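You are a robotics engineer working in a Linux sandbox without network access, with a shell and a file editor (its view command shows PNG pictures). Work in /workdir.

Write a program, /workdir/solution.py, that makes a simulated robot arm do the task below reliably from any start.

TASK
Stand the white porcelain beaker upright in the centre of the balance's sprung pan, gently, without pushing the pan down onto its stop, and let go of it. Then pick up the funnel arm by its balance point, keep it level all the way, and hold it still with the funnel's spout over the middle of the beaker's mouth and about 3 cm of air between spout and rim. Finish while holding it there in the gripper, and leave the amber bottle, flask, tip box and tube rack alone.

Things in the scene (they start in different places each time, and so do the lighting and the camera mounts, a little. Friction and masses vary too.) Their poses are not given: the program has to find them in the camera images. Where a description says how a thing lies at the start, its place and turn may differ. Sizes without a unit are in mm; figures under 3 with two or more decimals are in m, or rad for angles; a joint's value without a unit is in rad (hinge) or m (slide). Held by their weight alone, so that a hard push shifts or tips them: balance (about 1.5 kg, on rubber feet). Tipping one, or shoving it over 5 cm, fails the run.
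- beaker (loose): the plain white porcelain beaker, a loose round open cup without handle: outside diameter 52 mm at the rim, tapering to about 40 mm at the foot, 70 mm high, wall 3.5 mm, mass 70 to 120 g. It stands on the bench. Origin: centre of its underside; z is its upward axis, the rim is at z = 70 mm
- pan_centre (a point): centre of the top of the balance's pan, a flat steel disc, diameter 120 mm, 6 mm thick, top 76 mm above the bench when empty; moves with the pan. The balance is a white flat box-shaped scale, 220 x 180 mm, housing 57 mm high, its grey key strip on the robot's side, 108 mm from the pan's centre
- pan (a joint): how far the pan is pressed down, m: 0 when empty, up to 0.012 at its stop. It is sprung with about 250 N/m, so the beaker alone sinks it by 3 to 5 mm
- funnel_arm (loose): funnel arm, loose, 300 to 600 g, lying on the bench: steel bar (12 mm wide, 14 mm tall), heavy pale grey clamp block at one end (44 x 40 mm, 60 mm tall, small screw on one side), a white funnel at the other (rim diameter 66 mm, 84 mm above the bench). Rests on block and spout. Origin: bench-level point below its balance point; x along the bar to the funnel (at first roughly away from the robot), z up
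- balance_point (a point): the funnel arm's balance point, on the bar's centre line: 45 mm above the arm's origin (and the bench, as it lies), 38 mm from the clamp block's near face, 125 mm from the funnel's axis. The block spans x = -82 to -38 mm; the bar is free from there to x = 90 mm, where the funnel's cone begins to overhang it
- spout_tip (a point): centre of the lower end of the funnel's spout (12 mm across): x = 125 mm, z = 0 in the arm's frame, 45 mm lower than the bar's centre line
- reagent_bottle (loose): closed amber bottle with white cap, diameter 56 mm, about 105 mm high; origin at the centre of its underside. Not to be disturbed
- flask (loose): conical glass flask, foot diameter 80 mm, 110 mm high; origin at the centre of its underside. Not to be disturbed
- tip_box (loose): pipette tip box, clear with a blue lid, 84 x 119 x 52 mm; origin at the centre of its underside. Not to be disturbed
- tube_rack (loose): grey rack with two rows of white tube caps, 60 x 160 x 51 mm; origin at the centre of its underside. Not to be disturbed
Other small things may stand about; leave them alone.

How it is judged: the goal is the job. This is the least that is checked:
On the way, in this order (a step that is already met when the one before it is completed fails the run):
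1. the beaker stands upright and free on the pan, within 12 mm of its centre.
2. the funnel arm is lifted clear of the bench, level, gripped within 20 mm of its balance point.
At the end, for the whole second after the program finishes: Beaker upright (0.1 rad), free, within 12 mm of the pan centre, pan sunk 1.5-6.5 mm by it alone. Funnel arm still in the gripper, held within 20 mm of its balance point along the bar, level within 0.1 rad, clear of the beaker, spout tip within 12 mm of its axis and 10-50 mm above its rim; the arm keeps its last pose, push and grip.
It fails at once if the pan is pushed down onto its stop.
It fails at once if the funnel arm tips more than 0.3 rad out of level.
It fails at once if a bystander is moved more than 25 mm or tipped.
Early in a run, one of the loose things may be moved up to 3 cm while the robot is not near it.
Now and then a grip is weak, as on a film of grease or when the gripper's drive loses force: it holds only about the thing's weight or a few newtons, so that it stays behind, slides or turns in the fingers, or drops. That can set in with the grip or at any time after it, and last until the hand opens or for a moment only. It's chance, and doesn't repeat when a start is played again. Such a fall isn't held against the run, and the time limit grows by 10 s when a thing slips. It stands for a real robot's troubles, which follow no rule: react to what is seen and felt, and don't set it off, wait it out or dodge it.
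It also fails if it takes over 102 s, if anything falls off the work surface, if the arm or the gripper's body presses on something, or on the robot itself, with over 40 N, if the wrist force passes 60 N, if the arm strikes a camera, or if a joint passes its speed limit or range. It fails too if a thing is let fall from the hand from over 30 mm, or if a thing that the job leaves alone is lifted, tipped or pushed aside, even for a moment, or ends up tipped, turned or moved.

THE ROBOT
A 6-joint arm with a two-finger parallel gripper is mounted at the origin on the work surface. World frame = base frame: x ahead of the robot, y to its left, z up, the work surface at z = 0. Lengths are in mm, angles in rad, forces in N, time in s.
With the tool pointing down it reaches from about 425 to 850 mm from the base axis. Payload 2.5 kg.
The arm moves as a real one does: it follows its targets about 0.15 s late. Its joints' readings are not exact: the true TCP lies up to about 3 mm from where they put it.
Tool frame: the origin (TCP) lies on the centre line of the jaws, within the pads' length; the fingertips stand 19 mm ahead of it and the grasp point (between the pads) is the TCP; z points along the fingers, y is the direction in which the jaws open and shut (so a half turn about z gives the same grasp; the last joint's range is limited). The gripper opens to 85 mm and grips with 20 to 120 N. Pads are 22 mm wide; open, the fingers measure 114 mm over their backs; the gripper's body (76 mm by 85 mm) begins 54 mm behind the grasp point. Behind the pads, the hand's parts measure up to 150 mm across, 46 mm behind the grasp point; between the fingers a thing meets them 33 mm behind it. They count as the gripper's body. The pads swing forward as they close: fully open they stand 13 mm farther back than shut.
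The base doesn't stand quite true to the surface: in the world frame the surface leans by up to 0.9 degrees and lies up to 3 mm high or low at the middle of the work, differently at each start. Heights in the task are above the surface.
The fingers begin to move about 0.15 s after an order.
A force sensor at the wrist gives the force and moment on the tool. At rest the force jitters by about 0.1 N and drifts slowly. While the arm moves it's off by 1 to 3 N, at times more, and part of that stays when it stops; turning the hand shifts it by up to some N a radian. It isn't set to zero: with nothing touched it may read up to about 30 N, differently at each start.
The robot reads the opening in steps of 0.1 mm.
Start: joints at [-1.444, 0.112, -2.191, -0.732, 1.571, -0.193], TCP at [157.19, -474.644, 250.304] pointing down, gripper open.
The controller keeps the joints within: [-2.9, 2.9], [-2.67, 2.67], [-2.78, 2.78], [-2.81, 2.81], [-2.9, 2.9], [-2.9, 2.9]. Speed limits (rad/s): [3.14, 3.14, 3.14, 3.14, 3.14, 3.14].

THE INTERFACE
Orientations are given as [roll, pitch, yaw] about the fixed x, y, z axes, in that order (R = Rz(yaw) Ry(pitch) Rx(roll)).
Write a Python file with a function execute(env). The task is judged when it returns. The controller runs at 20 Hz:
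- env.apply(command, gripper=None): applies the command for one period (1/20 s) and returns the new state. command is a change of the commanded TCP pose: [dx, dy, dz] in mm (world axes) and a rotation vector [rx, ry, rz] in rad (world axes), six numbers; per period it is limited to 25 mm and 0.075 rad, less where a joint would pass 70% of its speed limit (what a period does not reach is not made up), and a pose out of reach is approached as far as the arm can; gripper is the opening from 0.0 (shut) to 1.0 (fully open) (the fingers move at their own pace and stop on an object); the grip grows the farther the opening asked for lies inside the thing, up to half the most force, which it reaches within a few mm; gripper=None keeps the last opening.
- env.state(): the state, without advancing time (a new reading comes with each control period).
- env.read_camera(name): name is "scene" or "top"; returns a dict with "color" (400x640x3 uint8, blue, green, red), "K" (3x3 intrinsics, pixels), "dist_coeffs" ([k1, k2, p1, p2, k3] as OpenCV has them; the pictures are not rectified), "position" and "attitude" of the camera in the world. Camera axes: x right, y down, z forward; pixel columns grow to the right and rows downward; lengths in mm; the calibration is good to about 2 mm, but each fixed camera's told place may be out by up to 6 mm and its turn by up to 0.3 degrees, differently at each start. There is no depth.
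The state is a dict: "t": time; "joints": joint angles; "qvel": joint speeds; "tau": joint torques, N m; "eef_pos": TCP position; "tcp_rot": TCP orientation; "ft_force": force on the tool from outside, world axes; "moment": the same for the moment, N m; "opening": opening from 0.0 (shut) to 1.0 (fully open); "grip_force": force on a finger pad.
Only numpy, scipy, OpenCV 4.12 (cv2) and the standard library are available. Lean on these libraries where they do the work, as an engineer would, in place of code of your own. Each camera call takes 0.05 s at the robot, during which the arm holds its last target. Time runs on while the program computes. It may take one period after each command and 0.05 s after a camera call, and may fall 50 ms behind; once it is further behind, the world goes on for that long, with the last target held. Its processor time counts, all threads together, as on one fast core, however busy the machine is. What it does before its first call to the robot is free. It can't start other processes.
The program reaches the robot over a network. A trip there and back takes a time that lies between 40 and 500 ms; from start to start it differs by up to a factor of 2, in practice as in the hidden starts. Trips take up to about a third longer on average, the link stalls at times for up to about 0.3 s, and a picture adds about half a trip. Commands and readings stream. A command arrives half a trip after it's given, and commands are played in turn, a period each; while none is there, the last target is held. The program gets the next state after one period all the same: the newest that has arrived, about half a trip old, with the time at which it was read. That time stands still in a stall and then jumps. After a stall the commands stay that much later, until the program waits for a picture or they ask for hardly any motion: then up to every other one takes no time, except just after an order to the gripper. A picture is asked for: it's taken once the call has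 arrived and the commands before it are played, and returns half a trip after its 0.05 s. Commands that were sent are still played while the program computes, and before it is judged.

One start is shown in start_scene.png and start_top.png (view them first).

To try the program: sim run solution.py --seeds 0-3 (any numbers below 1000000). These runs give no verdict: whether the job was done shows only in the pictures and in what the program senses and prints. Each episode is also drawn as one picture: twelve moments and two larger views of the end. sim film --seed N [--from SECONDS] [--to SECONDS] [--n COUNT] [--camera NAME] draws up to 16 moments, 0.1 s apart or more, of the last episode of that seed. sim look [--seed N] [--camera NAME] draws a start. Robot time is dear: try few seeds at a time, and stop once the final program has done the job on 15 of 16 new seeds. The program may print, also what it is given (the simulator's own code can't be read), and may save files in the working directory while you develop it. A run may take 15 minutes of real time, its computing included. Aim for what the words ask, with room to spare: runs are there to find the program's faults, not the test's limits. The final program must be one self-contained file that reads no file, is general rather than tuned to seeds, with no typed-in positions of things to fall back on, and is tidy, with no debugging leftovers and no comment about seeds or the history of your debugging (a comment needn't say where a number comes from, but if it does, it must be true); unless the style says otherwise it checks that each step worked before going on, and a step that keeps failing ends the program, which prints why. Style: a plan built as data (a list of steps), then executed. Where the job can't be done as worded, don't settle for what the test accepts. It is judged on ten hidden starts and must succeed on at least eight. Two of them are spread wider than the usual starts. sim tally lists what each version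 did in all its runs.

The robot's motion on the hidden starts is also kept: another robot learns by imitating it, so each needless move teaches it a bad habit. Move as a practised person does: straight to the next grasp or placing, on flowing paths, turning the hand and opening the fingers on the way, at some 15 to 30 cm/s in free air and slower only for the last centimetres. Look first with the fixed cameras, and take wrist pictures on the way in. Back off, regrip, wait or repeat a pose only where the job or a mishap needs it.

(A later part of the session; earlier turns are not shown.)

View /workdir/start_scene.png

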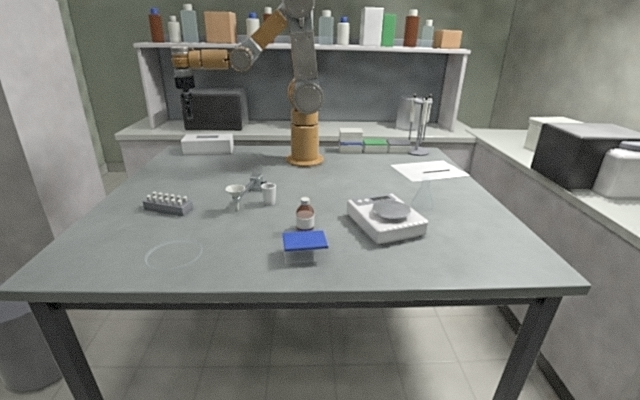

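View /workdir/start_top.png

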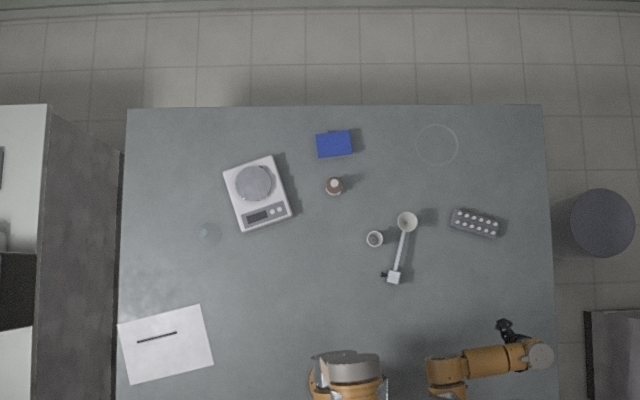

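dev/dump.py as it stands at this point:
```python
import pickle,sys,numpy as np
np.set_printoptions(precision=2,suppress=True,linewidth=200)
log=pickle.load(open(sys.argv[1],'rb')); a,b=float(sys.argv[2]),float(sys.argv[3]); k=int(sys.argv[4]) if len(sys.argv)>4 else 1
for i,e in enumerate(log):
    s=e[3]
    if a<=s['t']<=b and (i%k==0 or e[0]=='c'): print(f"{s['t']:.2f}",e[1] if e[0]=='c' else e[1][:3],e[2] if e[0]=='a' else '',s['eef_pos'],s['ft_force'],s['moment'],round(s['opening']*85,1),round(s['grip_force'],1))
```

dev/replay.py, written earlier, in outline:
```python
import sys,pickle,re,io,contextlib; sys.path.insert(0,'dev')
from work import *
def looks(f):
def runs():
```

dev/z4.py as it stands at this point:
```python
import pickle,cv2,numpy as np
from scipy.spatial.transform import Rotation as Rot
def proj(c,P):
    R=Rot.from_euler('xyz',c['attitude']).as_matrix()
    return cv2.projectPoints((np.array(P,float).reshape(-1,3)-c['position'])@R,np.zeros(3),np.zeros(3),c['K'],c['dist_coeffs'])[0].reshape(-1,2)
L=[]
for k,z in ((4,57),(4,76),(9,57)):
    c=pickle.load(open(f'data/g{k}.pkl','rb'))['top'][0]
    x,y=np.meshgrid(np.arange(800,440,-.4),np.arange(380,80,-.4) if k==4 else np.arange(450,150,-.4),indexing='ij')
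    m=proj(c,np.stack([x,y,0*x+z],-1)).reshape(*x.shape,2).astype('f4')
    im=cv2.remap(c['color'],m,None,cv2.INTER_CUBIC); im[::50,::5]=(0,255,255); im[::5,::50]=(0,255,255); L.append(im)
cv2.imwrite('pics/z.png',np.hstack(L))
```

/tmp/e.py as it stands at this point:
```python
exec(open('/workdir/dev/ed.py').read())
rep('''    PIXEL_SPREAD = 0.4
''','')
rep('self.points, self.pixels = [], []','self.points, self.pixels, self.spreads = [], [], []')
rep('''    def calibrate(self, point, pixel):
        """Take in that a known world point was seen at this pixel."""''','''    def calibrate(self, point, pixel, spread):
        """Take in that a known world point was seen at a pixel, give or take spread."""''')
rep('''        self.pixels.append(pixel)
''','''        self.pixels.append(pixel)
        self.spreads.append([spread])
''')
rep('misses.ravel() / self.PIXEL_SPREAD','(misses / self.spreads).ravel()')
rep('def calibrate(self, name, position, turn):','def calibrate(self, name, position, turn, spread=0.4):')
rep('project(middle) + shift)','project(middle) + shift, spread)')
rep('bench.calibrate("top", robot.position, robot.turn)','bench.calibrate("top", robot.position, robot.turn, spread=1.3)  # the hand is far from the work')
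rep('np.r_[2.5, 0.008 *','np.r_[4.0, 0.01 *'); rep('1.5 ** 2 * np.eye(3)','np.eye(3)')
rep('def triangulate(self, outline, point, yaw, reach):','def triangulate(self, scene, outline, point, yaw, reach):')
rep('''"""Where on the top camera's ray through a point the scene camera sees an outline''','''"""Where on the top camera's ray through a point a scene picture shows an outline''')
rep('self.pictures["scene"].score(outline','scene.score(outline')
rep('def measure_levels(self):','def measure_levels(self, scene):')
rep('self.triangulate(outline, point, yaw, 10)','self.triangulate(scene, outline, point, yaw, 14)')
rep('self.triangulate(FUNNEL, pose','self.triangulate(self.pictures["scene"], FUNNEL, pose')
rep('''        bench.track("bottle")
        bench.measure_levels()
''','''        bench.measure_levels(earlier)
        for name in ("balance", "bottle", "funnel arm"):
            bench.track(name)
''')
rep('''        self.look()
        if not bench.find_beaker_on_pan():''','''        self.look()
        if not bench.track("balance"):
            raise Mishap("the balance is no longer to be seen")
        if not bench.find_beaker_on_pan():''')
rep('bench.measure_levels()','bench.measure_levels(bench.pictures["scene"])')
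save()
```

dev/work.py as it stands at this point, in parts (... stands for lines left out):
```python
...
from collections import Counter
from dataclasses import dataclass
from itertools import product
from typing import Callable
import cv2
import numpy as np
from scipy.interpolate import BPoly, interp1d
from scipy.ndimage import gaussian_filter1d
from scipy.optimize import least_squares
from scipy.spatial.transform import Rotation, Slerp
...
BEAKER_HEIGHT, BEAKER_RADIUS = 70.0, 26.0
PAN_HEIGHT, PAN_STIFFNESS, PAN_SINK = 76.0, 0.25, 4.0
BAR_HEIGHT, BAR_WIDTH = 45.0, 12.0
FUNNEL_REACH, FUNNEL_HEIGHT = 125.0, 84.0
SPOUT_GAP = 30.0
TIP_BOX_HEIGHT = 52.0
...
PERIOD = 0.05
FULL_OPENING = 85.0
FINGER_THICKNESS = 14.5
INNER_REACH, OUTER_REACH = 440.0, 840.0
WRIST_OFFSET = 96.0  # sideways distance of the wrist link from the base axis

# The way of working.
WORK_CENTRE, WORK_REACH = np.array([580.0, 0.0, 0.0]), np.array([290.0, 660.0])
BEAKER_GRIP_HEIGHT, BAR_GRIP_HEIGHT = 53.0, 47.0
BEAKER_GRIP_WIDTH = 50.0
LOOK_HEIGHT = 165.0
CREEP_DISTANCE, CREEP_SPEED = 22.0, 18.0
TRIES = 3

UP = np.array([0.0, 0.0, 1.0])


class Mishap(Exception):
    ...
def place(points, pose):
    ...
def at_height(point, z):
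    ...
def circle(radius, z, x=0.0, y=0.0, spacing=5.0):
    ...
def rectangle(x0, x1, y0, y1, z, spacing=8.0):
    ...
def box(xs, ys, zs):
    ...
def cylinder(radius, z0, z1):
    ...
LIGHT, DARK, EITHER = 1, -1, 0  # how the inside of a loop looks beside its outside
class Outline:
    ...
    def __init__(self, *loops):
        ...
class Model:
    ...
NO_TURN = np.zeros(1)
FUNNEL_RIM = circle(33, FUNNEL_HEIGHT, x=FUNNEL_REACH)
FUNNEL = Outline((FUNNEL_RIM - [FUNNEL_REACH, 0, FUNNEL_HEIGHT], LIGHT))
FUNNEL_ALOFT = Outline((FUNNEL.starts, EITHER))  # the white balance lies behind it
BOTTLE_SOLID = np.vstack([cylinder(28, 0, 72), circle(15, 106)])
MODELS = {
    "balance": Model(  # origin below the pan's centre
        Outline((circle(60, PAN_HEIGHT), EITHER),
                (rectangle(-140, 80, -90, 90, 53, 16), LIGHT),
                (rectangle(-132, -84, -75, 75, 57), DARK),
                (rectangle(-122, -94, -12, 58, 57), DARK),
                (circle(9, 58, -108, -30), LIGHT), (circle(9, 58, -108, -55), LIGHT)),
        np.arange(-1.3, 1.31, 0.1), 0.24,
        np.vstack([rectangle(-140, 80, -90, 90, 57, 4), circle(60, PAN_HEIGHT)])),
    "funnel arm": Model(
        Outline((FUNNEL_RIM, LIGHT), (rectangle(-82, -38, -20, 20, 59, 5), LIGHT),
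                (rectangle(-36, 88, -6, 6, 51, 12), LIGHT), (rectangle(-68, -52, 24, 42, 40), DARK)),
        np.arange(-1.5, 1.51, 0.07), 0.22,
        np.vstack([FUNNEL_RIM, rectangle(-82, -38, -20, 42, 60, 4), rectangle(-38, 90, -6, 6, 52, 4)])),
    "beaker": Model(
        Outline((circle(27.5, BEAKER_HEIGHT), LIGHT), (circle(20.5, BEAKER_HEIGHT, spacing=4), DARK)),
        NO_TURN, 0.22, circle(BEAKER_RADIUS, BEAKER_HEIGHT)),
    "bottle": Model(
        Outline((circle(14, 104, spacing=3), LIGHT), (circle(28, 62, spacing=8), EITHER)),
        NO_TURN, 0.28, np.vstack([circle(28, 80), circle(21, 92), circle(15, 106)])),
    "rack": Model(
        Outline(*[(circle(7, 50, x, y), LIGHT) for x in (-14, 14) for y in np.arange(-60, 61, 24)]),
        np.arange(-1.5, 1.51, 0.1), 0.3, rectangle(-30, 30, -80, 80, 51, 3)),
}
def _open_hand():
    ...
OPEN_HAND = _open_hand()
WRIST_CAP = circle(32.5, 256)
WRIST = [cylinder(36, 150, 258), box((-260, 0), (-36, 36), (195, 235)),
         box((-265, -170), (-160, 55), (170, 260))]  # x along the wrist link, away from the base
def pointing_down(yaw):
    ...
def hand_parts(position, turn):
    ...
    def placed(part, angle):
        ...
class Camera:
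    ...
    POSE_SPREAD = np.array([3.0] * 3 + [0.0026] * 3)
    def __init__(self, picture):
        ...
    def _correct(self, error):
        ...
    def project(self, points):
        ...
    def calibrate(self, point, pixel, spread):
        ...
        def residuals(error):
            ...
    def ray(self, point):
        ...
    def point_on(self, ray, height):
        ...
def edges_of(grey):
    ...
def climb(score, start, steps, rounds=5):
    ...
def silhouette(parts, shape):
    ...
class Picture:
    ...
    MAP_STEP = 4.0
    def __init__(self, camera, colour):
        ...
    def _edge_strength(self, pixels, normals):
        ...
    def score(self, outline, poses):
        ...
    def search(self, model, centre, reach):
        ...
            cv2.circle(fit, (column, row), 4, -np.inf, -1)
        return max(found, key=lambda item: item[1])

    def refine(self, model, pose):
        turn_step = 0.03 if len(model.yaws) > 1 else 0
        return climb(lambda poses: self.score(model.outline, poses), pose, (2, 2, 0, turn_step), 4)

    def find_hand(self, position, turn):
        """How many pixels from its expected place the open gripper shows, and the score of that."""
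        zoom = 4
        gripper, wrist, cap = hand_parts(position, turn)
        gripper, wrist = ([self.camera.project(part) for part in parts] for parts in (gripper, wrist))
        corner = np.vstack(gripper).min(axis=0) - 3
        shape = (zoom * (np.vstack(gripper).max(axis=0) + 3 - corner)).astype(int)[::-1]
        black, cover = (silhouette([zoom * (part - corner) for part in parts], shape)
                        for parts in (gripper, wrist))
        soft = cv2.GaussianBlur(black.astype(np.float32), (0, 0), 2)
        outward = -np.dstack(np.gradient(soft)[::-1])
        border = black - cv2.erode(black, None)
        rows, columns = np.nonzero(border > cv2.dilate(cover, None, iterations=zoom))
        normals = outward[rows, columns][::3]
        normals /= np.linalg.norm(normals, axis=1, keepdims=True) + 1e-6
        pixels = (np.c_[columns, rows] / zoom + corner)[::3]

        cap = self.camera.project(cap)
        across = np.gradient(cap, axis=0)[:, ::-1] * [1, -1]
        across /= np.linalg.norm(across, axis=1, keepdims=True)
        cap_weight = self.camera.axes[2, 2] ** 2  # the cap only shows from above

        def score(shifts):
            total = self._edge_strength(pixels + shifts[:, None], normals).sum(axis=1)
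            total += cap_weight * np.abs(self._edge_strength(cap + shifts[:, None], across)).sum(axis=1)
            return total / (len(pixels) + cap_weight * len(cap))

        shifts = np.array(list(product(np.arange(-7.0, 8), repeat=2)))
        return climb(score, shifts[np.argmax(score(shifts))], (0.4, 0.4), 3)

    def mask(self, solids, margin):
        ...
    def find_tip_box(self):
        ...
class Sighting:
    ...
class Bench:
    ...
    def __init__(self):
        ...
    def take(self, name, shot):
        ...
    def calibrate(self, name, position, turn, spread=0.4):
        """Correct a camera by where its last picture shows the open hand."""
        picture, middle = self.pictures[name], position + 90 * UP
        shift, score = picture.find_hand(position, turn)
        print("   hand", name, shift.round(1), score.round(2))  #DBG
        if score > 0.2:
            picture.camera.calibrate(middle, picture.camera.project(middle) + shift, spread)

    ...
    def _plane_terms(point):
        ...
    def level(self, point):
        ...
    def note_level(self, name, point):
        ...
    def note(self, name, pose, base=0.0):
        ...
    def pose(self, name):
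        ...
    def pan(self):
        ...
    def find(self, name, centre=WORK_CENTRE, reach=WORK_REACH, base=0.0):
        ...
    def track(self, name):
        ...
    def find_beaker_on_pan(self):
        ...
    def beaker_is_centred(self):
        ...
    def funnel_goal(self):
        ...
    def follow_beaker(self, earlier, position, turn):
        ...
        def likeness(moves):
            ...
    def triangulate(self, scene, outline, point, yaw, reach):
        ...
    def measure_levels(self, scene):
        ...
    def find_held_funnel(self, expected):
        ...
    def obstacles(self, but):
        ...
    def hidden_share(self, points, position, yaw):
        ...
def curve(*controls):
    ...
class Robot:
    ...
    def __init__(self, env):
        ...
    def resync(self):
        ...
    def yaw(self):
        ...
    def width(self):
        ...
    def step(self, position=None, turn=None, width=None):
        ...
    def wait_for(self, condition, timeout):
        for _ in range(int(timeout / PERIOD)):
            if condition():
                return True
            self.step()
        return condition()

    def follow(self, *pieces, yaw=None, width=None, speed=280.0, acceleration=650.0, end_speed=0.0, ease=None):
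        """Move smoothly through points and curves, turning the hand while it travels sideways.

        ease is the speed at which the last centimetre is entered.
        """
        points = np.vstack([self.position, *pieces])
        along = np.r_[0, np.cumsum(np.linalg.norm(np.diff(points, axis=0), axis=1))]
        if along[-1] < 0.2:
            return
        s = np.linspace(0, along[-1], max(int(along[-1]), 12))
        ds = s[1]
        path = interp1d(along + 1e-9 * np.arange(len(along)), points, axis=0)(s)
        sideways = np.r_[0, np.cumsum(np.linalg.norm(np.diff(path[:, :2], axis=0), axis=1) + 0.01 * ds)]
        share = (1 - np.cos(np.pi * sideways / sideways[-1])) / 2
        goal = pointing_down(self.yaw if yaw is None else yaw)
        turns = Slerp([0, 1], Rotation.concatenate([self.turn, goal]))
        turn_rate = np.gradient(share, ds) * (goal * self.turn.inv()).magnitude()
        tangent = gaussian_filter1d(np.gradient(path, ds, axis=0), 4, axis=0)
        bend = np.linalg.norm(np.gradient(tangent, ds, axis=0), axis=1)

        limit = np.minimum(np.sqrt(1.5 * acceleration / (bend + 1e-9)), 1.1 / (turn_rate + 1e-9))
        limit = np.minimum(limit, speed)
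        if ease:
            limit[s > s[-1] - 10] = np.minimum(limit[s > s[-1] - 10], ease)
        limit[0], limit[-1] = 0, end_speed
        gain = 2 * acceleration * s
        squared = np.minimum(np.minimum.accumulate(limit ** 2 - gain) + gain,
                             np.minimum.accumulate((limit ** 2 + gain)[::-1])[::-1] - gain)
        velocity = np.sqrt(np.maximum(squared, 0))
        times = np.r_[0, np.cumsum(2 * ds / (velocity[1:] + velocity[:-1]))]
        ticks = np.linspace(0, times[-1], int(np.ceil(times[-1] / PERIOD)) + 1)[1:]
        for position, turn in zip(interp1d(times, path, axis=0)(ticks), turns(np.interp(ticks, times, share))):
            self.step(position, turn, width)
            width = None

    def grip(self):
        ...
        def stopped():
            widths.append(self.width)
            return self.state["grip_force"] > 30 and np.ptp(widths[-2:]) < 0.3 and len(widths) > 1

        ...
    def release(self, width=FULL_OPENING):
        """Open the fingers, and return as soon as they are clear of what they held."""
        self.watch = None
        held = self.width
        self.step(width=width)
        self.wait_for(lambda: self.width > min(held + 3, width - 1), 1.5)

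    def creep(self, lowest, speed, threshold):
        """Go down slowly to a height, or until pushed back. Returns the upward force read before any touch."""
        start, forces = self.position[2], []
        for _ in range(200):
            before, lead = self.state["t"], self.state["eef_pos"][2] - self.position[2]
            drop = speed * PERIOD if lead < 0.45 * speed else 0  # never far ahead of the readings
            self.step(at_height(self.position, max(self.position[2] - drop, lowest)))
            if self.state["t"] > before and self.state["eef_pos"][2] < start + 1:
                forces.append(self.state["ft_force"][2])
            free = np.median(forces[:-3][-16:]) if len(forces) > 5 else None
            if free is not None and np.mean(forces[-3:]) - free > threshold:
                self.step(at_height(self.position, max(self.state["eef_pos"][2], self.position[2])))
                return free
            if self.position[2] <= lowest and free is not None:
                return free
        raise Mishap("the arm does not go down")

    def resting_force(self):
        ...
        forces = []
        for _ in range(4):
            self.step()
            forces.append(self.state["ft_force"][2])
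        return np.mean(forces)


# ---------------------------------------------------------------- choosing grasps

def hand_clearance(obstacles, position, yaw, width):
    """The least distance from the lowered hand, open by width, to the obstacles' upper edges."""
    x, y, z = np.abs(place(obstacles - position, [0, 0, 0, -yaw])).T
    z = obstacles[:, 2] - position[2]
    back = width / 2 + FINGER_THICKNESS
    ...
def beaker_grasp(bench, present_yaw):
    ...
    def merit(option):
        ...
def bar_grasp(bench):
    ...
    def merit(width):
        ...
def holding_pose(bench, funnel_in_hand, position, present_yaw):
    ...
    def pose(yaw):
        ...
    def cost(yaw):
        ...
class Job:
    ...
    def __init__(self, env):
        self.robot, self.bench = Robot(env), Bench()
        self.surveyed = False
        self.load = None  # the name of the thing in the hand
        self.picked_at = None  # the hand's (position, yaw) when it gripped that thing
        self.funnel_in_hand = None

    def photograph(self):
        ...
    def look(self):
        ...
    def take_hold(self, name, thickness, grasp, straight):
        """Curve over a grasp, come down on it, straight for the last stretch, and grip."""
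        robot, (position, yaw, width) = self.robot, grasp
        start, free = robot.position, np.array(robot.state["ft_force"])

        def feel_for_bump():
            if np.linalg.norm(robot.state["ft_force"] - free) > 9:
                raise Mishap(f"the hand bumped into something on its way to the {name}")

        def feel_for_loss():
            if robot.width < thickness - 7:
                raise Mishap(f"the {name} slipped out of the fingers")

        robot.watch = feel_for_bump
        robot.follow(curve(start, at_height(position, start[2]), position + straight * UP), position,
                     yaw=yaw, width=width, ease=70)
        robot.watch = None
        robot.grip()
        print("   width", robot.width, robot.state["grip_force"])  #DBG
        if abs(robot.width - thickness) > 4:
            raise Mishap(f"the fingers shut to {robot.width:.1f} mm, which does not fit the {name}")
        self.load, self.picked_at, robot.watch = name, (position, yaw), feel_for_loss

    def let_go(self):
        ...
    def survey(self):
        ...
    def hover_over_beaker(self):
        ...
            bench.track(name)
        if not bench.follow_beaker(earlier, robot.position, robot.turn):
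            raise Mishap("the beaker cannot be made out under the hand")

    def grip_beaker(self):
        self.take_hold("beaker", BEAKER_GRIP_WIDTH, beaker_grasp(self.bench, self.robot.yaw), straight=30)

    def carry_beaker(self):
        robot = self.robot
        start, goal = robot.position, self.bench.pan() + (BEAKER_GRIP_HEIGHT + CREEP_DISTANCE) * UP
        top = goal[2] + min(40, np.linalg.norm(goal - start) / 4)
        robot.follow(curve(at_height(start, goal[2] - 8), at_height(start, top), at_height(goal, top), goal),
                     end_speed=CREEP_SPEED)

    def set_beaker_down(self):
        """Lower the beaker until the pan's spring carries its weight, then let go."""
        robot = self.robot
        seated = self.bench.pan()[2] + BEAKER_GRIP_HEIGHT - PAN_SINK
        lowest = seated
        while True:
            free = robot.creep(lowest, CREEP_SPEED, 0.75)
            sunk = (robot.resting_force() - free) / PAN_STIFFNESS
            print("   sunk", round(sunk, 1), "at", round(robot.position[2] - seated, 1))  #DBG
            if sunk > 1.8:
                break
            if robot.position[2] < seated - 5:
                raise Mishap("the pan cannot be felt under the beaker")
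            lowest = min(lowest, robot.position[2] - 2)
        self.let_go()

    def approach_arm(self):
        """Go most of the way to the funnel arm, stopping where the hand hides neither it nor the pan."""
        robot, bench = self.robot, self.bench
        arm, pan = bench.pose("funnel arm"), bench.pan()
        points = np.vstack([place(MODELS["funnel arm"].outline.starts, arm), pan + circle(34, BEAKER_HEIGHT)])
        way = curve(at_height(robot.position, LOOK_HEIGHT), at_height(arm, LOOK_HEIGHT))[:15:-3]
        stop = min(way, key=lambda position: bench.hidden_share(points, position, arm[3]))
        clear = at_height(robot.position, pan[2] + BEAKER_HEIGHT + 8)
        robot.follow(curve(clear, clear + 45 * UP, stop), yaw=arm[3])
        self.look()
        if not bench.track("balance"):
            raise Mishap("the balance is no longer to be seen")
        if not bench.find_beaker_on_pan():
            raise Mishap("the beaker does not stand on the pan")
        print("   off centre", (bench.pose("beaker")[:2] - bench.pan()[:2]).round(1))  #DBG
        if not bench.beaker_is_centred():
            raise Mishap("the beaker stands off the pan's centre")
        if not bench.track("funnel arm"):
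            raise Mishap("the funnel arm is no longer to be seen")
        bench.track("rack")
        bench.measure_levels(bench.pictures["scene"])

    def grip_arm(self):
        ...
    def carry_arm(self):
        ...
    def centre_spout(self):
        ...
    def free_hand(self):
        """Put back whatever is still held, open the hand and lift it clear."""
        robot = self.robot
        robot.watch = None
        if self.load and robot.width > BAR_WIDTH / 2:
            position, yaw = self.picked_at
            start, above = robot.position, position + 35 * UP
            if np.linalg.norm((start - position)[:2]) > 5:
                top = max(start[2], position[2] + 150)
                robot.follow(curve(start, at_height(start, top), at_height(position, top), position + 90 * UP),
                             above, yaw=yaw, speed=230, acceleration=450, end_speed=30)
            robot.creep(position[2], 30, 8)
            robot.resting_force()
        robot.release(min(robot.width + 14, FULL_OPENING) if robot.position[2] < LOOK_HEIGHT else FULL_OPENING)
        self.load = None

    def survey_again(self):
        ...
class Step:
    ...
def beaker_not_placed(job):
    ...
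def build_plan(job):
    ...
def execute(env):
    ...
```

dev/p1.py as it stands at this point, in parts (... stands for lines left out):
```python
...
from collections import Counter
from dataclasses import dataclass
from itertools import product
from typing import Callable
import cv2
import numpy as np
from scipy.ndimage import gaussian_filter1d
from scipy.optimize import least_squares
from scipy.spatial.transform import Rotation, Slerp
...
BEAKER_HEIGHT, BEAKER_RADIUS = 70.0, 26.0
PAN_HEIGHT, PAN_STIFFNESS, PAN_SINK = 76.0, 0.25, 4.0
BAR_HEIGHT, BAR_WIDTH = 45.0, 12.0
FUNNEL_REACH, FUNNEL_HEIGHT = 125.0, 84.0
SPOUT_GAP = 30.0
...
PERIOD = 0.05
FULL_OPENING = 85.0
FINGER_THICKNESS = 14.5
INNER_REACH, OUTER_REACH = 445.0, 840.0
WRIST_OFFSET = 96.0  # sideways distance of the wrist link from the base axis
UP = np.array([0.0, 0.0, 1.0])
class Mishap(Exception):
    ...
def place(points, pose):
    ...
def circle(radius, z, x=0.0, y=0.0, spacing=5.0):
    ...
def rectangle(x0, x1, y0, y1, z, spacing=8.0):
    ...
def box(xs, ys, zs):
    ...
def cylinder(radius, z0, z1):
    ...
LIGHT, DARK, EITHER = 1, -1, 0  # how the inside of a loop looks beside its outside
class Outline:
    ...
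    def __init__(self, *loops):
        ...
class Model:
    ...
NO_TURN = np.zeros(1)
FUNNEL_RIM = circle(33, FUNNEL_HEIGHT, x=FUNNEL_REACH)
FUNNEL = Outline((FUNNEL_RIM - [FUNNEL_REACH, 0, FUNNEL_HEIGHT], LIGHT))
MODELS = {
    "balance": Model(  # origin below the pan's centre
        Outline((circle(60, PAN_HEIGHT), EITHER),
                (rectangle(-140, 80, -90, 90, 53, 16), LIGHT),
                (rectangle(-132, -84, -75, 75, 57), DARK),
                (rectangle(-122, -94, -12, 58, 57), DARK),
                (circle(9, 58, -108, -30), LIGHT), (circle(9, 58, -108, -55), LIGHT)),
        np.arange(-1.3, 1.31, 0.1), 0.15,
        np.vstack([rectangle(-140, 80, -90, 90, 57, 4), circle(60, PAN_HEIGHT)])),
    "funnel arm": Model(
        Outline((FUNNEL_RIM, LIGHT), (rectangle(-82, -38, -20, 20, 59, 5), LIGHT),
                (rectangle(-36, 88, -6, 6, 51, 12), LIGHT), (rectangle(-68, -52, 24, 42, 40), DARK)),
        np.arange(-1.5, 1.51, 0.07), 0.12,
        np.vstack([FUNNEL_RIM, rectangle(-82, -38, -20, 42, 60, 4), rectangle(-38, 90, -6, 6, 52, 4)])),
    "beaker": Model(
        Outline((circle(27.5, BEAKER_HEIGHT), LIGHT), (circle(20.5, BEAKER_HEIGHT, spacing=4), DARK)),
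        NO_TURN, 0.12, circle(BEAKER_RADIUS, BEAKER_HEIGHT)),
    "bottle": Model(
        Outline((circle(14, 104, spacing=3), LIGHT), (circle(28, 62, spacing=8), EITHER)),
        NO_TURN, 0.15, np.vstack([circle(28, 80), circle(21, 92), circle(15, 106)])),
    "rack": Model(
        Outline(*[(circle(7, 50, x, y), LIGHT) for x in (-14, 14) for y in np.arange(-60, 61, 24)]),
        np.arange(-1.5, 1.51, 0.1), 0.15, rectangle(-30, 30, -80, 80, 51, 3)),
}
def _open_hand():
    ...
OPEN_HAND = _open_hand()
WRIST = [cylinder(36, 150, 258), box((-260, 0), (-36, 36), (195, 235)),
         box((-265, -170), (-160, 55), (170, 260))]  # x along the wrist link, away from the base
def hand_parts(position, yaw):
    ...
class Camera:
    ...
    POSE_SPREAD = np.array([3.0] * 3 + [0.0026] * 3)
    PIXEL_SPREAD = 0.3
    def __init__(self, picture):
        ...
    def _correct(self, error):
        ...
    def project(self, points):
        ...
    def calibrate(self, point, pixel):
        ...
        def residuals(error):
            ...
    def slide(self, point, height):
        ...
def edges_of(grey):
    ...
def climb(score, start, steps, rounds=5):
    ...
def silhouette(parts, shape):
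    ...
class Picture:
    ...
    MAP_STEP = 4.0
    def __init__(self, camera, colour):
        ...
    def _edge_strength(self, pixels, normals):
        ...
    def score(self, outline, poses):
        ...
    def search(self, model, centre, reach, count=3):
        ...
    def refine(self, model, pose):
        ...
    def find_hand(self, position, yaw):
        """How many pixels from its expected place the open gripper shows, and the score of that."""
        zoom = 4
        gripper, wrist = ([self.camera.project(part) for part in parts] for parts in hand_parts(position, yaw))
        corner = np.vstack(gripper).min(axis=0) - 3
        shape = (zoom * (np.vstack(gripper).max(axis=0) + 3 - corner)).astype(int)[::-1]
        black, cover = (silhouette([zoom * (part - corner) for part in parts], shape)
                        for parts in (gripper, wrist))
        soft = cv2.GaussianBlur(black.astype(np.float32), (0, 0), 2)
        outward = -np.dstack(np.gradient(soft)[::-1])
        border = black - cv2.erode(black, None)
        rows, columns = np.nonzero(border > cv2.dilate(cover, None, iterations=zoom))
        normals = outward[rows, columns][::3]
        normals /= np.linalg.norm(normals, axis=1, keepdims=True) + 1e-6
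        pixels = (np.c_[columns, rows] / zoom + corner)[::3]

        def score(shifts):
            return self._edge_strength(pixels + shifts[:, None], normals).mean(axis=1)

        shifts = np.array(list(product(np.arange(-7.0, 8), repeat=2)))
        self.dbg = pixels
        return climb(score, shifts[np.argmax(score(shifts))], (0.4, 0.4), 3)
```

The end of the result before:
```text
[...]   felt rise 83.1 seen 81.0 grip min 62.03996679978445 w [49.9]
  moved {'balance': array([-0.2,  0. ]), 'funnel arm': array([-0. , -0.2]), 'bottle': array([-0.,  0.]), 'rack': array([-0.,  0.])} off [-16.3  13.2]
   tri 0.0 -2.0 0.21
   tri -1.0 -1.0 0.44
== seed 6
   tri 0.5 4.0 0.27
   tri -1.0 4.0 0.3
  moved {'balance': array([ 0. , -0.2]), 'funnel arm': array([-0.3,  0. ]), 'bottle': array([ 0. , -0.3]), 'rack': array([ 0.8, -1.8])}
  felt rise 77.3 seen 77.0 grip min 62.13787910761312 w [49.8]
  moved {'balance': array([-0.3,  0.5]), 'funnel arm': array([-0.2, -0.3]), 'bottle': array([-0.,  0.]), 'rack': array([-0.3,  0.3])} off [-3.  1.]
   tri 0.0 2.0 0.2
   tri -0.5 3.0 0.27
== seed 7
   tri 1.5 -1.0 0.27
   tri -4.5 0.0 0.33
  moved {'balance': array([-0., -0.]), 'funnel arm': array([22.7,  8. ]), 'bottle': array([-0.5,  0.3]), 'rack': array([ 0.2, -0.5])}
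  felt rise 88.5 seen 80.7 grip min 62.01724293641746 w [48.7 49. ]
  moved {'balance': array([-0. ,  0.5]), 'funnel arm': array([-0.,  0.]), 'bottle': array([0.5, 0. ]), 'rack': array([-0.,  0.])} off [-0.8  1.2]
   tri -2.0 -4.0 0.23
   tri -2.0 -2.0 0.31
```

```bash
cd /workdir; python3 dev/dump.py data/r391318556.pkl 5.5 8.6 1 | cut -c1-5,28-; sim film --seed 7 --from 5.6 --to 11 --n 12 --camera scene; cat > dev/z5.py <<'E'
import sys; sys.path.insert(0,'dev')
from replay import *
R=runs()[int(sys.argv[1]):][:8]; rows=[[],[],[],[]]
for seed,f in R:
    log,L=looks(f)
    for r,(k,n) in enumerate(((1,'top'),(1,'scene'),(-1,'top'),(-1,'scene'))):
        c=L[k][0][n]; cam=Camera(c); p,t=pose(L[k][1])
        q=p+[0,0,50] if k==1 else p+t.apply([90,0,10])
        u=cam.project(q); im=cv2.resize(cv2.getRectSubPix(c['color'],(96,96),tuple(map(float,u))),(240,240),interpolation=cv2.INTER_CUBIC)
        cv2.putText(im,str(seed),(3,14),0,.5,(0,255,255)); rows[r].append(im)
cv2.imwrite('pics/z.png',np.vstack([np.hstack(r) for r in rows]))
E
python3 dev/z5.py 1
```

View /workdir/pics/z.png

```text
5.54 38 -167.14   53.61] [-0.05 -4.96  0.85] [-0.09 -0.01 -0.04] 71.7 0.0
5.59 4  -167.16   53.62] [-0.02 -4.95  0.53] [-0.09 -0.   -0.04] 64.8 0.0
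5.64 35 -167.14   53.56] [ 0.36 -4.67  0.81] [-0.17 -0.06 -0.03] 57.5 0.5
5.69 52 -167.24   53.8 ] [-3.5  -2.62 11.84] [ 0.21  0.52 -0.01] 50.2 20.9
5.74 22 -167.46   54.66] [ 0.97 -5.35  2.66] [-0.13 -0.15 -0.05] 49.0 61.9
5.79 97 -167.38   54.27] [ 0.33 -4.6   1.63] [-0.01 -0.05 -0.04] 49.0 62.1
5.84 [ 628.98 -167.46   54.25] [-0.99 -4.79  5.  ] [ 0.01  0.17 -0.03] 49.0 62.3
5.89 28.98 -167.43   54.24] [-0.96 -4.82  5.3 ] [-0.01  0.16 -0.03] 49.0 62.3
5.94 [ 628.99 -167.45   54.24] [-1.15 -4.73  5.44] [ 0.01  0.19 -0.03] 49.0 62.3
5.99 [ 629.01 -167.47   54.25] [-1.08 -4.81  5.84] [ 0.01  0.2  -0.03] 49.0 62.3
6.03 [ 629.   -167.45   54.24] [-1.01 -4.88  5.61] [-0.01  0.18 -0.03] 49.0 62.3
6.08 [ 628.96 -167.47   54.25] [ 0.65 -5.49  4.71] [-0.14 -0.11 -0.03] 49.0 62.3
6.13 ne [ 628.09 -167.19   54.31] [ 0.24 -5.55  0.88] [-0.17 -0.08 -0.04] 49.0 62.0
6.19 ne [ 626.25 -166.28   55.4 ] [-0.35 -4.79 -1.97] [-0.06  0.03 -0.03] 49.0 62.0
6.24 ne [ 625.86 -166.06   59.7 ] [-0.98 -3.93 -1.53] [-0.08  0.02 -0.04] 49.0 62.0
6.29 ne [ 626.51 -166.47   66.99] [-1.19 -4.94 -0.13] [-0.1  -0.01 -0.04] 49.0 62.0
6.34 [ 627.18 -166.75   75.75] [-0.23 -4.57 -0.05] [-0.11 -0.03 -0.04] 49.0 62.0
6.39 [ 627.3  -166.71   85.25] [ 0.54 -5.04 -0.87] [-0.09 -0.02 -0.04] 49.0 62.0
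6.44 ne [ 627.29 -166.74   95.94] [ 0.58 -4.22 -0.79] [-0.09  0.   -0.04] 49.0 62.0
6.49 ne [ 627.62 -166.89  107.76] [ 0.19 -4.11  0.69] [-0.11 -0.02 -0.04] 49.0 62.0
6.54 ne [ 627.72 -166.89  119.05] [-0.17 -4.53 -0.09] [-0.1  -0.01 -0.04] 49.0 62.0
6.59 ne [ 627.71 -166.82  128.91] [ 0.3  -5.09  0.17] [-0.09 -0.   -0.04] 49.0 62.0
6.64 ne [ 627.76 -166.75  137.49] [ 1.39 -5.63  1.53] [-0.12 -0.01 -0.04] 48.7 64.1
6.68 ne [ 627.71 -166.    143.39] [ 0.36 -5.87  0.59] [-0.16 -0.02 -0.04] 48.7 64.5
6.74 ne [ 627.66 -162.71  149.86] [-1.19 -7.38  0.24] [-0.2   0.   -0.04] 49.8 12.5
6.79 ne [ 627.7  -157.35  154.45] [-0.23 -7.28  0.57] [-0.2  -0.01 -0.04] 49.9 8.9
6.84 ne [ 627.41 -149.54  158.01] [ 0.43 -6.74 -0.45] [-0.14 -0.03 -0.03] 48.7 56.9
6.89 ne [ 626.71 -139.67  160.76] [ 0.2  -5.96 -0.92] [-0.15 -0.01 -0.04] 48.7 61.9
6.94 ne [ 626.09 -128.15  163.41] [-0.75 -6.68  0.13] [-0.16 -0.01 -0.04] 48.7 61.9
6.99 ne [ 625.65 -115.45  166.15] [-0.26 -6.06  0.59] [-0.12 -0.02 -0.04] 48.7 61.9
7.03 ne [ 625.26 -104.38  168.22] [-1.33 -4.55  0.54] [-0.1  -0.01 -0.03] 48.7 61.9
7.09 ne [624.59 -88.57 170.69] [-1.   -5.35 -0.28] [-0.1  -0.01 -0.05] 48.7 61.9
7.14 ne [623.94 -74.88 172.39] [-0.76 -5.81  0.24] [-0.1  -0.01 -0.04] 48.7 61.9
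7.18 ne [623.39 -63.44 173.65] [ 0.06 -5.79 -0.06] [-0.08 -0.01 -0.04] 48.7 61.9
7.24 ne [622.62 -47.37 175.19] [-0.35 -5.07  0.88] [-0.1  -0.01 -0.03] 48.7 61.9
7.29 ne [621.95 -33.61 176.3 ] [ 0.97 -5.83  0.96] [-0.09 -0.   -0.04] 48.7 61.9
7.33 ne [621.41 -22.13 177.12] [ 0.89 -4.6  -0.63] [-0.1  -0.01 -0.04] 48.7 61.9
7.39 ne [620.64  -6.06 178.14] [ 0.07 -5.03 -1.64] [-0.09 -0.   -0.04] 48.7 61.9
7.44 ne [619.99   7.74 178.86] [-0.58 -5.79 -0.92] [-0.1  -0.01 -0.04] 48.7 61.9
7.49 ne [619.33  21.53 179.48] [ 0.35 -4.95 -0.72] [-0.1  -0.   -0.04] 48.7 61.9
7.53 ne [618.76  33.03 179.9 ] [-0.39 -4.84  0.47] [-0.09 -0.02 -0.04] 48.7 61.9
7.59 ne [617.46  49.14 179.94] [ 0.34 -4.64  0.53] [-0.1  -0.01 -0.04] 48.7 61.9
7.63 ne [616.45  60.69 179.72] [ 0.83 -4.05 -1.34] [-0.08 -0.01 -0.04] 48.7 61.9
7.69 ne [615.6   76.73 180.58] [ 0.24 -3.41 -1.46] [-0.1   0.02 -0.04] 48.7 61.9
7.73 ne [615.53  88.26 181.64] [ 1.49 -5.23 -0.32] [-0.08 -0.02 -0.04] 48.7 61.9
7.79 ne [614.99 104.31 182.15] [ 0.96 -5.27 -0.55] [-0.09 -0.02 -0.04] 48.7 61.9
7.83 ne [614.33 115.79 182.  ] [ 0.72 -5.08 -1.32] [-0.09 -0.01 -0.04] 48.7 61.9
7.88 ne [613.56 129.6  181.74] [ 0.13 -4.17  0.45] [-0.09 -0.   -0.04] 48.7 61.9
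7.94 ne [612.8  145.67 181.48] [ 0.16 -4.91 -0.42] [-0.09 -0.01 -0.04] 48.7 61.9
7.99 ne [612.17 159.46 181.18] [-0.37 -5.76  1.96] [-0.09 -0.01 -0.04] 48.7 61.9
8.04 ne [611.5  173.26 180.75] [-0.11 -4.84  0.39] [-0.1  -0.   -0.04] 48.7 61.9
8.09 ne [610.85 187.03 180.21] [-0.29 -4.98 -0.26] [-0.1  -0.   -0.04] 48.7 61.9
8.14 ne [610.21 200.79 179.57] [-0.92 -4.09  0.22] [-0.1  -0.01 -0.04] 48.7 61.9
8.19 ne [609.55 214.58 178.8 ] [-0.15 -4.64 -0.63] [-0.1  -0.01 -0.03] 48.7 61.9
8.23 ne [609.01 226.04 178.05] [ 1.63 -5.07 -0.29] [-0.1  -0.   -0.04] 48.7 61.9
8.29 ne [608.27 242.08 176.85] [ 0.52 -5.98 -0.62] [-0.1  -0.   -0.04] 48.7 61.9
8.34 ne [607.62 255.85 175.62] [ 0.69 -5.52 -1.79] [-0.09 -0.01 -0.04] 48.7 61.9
8.39 ne [607.   269.55 174.19] [-0.6  -4.53 -1.65] [-0.09 -0.   -0.04] 48.7 61.9
8.44 ne [606.32 283.14 172.48] [-0.18 -3.65 -0.42] [-0.07 -0.02 -0.04] 48.7 61.9
8.49 ne [605.59 296.11 170.53] [ 0.06 -3.9  -0.1 ] [-0.05 -0.   -0.04] 48.7 61.9
8.54 ne [604.89 307.87 168.33] [-1.36 -3.58 -0.51] [-0.03  0.01 -0.04] 48.7 61.9
8.59 ne [604.26 318.15 165.94] [ 0.11 -3.35  0.77] [-0.03 -0.01 -0.04] 48.7 61.9
picture: /workdir/pics/part_2_7.png
```

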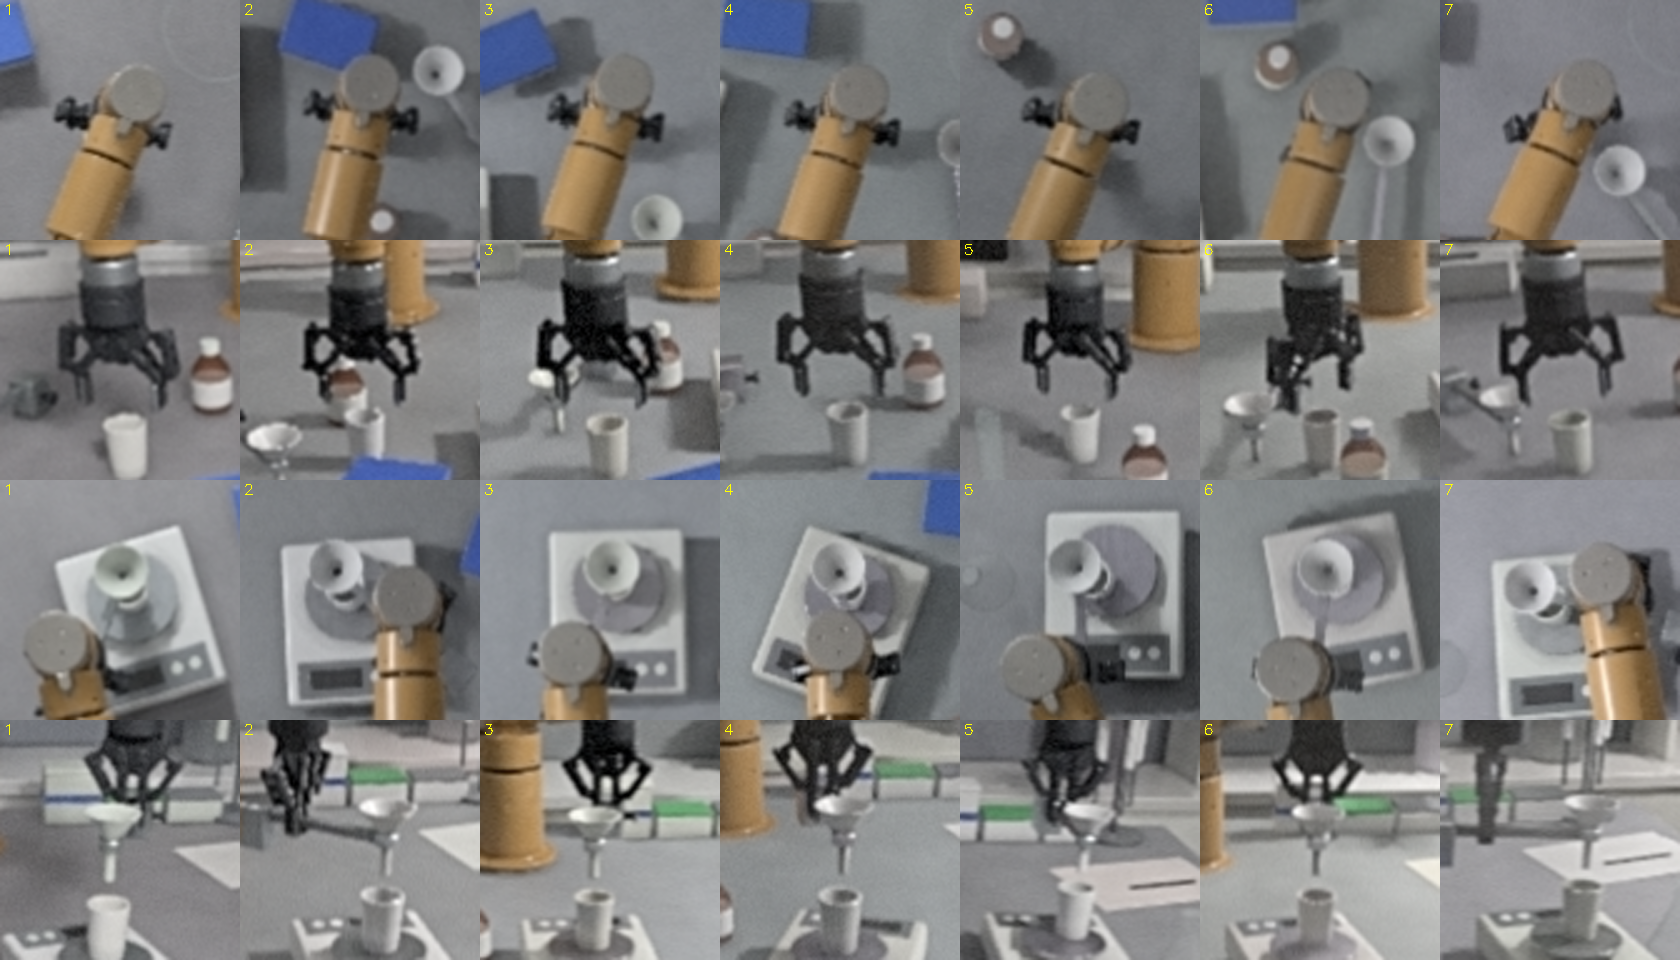

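```bash
cd /workdir; cat > /tmp/e.py <<'E'
exec(open('/workdir/dev/ed.py').read())
between('    def creep(self','# ---------------------------------------------------------------- choosing','''    def lower_until_carried(self, expected, speed, push):
        """Creep down to the expected height, or less or farther, until the load is pushed up by so much."""
        start, target = self.position[2], expected
        heights, forces = [], []

        def felt(count):
            free = [force for force, z in zip(forces, heights) if z > heights[-1] + 4]
            return np.mean(forces[-count:]) - np.median(free[-14:]) if len(free) > 3 else 0.0

        def step_to(z):
            before = self.state["t"]
            self.step(at_height(self.position, z))
            if self.state["t"] > before and self.state["eef_pos"][2] < start + 1:
                heights.append(self.state["eef_pos"][2])
                forces.append(self.state["ft_force"][2])

        for _ in range(300):
            lead = self.state["eef_pos"][2] - self.position[2]
            step_to(max(target, self.position[2] - speed * PERIOD * (lead < 0.45 * speed)))
            if felt(3) > 1.5 * push:
                step_to(max(self.state["eef_pos"][2] - 1, self.position[2]))
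            elif self.position[2] > target:
                continue
            for _ in range(7):
                step_to(self.position[2])
                if felt(3) > 1.5 * push and self.state["eef_pos"][2] < self.position[2] + 1.5:
                    break
            print("   felt", round(felt(3), 2), "at", round(self.position[2] - expected, 1))  #DBG
            if felt(3) > push:
                return True
            if self.position[2] < expected - 5:
                break
            target = min(target, self.position[2] - 2)
        return False


''')
rep('''    def follow(self, *pieces, yaw=None, width=None, speed=280.0, acceleration=650.0, end_speed=0.0, ease=None):''','''    def follow(self, *pieces, yaw=None, width=None, speed=280.0, acceleration=650.0,
               start_speed=0.0, end_speed=0.0, ease=None):''')
rep('limit[0], limit[-1] = 0, end_speed','limit[0], limit[-1] = start_speed, end_speed')
between('    def carry_beaker','    def approach_arm','''    def carry_beaker(self):
        robot = self.robot
        start, goal = robot.position, self.bench.pan() + (BEAKER_GRIP_HEIGHT + LONGEST_SLIDE) * UP
        top = goal[2] + min(22, np.linalg.norm(goal - start) / 8)
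        clear = at_height(start, max(start[2], goal[2] - 26))
        robot.follow(curve(clear, at_height(start, top), at_height(goal, top), goal), end_speed=70)

    def set_beaker_down(self):
        """Lower the beaker until the pan's spring carries it. If it may have slid, feel the whole way."""
        robot = self.robot
        touching = self.bench.pan() + BEAKER_GRIP_HEIGHT * UP
        if not self.grip_faltered:
            robot.follow(touching + CREEP_DISTANCE * UP, speed=70, acceleration=300,
                         start_speed=70, end_speed=CREEP_SPEED)
        if not robot.lower_until_carried(touching[2] - PAN_SINK, CREEP_SPEED, 1.7 * PAN_STIFFNESS):
            raise Mishap("the pan cannot be felt under the beaker")
        self.let_go()

''')
rep('CREEP_DISTANCE, CREEP_SPEED = 22.0, 18.0','CREEP_DISTANCE, CREEP_SPEED = 13.0, 14.0\nLONGEST_SLIDE = 38.0  # a beaker that slides farther has left the fingers\nFIRM_GRIP = 45.0')
rep('''            if robot.width < thickness - 7:
                raise Mishap(f"the {name} slipped out of the fingers")
''','''            if robot.width < thickness - 7:
                raise Mishap(f"the {name} slipped out of the fingers")
            if robot.state["grip_force"] < FIRM_GRIP or abs(robot.width - gripped) > 0.5:
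                if not self.grip_faltered: print("   FALTER", round(robot.state["t"], 2), robot.state["eef_pos"].round())  #DBG
                self.grip_faltered = True
''')
rep('''        self.load, self.picked_at, robot.watch = name, (position, yaw), feel_for_loss
''','''        if robot.state["grip_force"] < FIRM_GRIP:
            raise Mishap(f"the grip on the {name} is weak")
        gripped = robot.width
        self.load, self.picked_at, self.grip_faltered = name, (position, yaw), False
        robot.watch = feel_for_loss
''')
rep('''        self.funnel_in_hand = None
''','''        self.grip_faltered = False  # whether that grip has since been felt to weaken
        self.funnel_in_hand = None
''')
rep('self.state["grip_force"] > 30 and','self.state["grip_force"] > FIRM_GRIP and')
rep('''            robot.creep(position[2], 30, 8)
            robot.resting_force()
''','''            robot.lower_until_carried(position[2], 30, 3)
''')
rep('def find_hand(self, position, turn):','def find_hand(self, position, turn, reach):')
rep('np.arange(-7.0, 8)','np.arange(-reach, reach + 1.0)')
rep('picture.find_hand(position, turn)','picture.find_hand(position, turn, 3 if picture.camera.points else 7)')
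save()
E
python3 /tmp/e.py; cat > dev/t3.py <<'E'
import sys; sys.path.insert(0,'dev')
from replay import *
V={'either33':Outline((circle(33,0),EITHER)),'light33':Outline((circle(33,0),LIGHT)),'e34':Outline((circle(34,0),EITHER)),
'e+d':Outline((circle(33.5,0),EITHER),(circle(28,0),DARK)),'l+d':Outline((circle(33.5,0),LIGHT),(circle(28,0),DARK)),'l+e':Outline((circle(33,0),LIGHT),(circle(33,0),EITHER))}
rows=[];E={k:[] for k in V}
for seed,f in runs()[1:]:
    log,L=looks(f); b=Bench()
    with contextlib.redirect_stdout(io.StringIO()):
      for k,(p,s) in enumerate(L):
        for n in p:
            b.take(n,p[n])
            if s['opening']>.97 and(k or n=='top'): b.calibrate(n,*pose(s),.4 if k else 1.3)
    if not .1<s['opening']<.17: continue
    p,t=pose(s); ex=p+t.apply([125,0,-37]); top=b.pictures['top']; out=''
    for k,o in V.items():
        tr=np.r_[ex,0]+np.array(list(product(range(-30,31,2),range(-30,31,2),[0],[0]))); q,sc=climb(lambda P:top.score(o,P),tr[np.argmax(top.score(o,tr))],(1,1,0,0),3)
        out+=f' {k} {(q[:3]-ex)[:2]} {sc:.2f}'; E[k].append((q[:3]-ex)[:2])
    print(seed,out)
    im=top.colour; u=top.camera.project(ex); im=cv2.resize(cv2.getRectSubPix(im,(41,41),tuple(map(float,u))),(246,246),interpolation=cv2.INTER_CUBIC)
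    for a in (top.camera.project(ex+circle(33,0))-u)*6+122.5: im[int(a[1]),int(a[0])]=(0,0,255)
    rows.append(im)
for k in E: print(k,np.mean(E[k],0),np.std(E[k],0))
cv2.imwrite('pics/z.png',np.hstack(rows[-8:]))
E
python3 dev/t3.py
```

View /workdir/pics/z.png

```text
1  either33 [-0.2  0.2] 0.33 light33 [2.2 0.8] 0.19 e34 [0.5 0.2] 0.32 e+d [2.  0.8] 0.26 l+d [2.5 1. ] 0.21 l+e [1.5 0.5] 0.25
2  either33 [-0.5 -0.5] 0.38 light33 [1. 3.] 0.27 e34 [-0.2 -0.2] 0.36 e+d [0.8 2.8] 0.26 l+d [1.2 3.5] 0.24 l+e [0.  0.5] 0.31
3  either33 [-2.2 -0.5] 0.33 light33 [-0.2  0.2] 0.23 e34 [-3.5 -1. ] 0.31 e+d [0.2 1. ] 0.22 l+d [1.5 1. ] 0.20 l+e [-1.2 -0.2] 0.27
4  either33 [ 4.  -4.2] 0.32 light33 [3.  1.5] 0.24 e34 [ 4.8 -4.8] 0.31 e+d [3.2 2.2] 0.23 l+d [3.2 2.2] 0.23 l+e [1.2 0.2] 0.27
5  either33 [ 2.  -0.2] 0.35 light33 [5.  1.5] 0.22 e34 [2.5 0.8] 0.33 e+d [4.  1.2] 0.27 l+d [5.2 1.8] 0.24 l+e [3.2 0.5] 0.27
6  either33 [-2. -3.] 0.30 light33 [-1.  -2.2] 0.28 e34 [-1.5 -3. ] 0.30 e+d [-1.2 -1.8] 0.20 l+d [-1.  -1.5] 0.20 l+e [-1.2 -2.5] 0.29
7  either33 [-2.  -1.2] 0.35 light33 [-2.2  2.8] 0.17 e34 [-1.8 -0.5] 0.32 e+d [-1.5  2.2] 0.26 l+d [-1.8  3.5] 0.22 l+e [-2.2  0.2] 0.24
either33 [-0.1 -1.4] [2.2 1.5]
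light33 [1.1 1.1] [2.3 1.6]
e34 [ 0.1 -1.2] [2.6 1.8]
e+d [1.1 1.2] [2.  1.4]
l+d [1.6 1.6] [2.2 1.6]
l+e [ 0.2 -0.1] [1.8 1. ]
```

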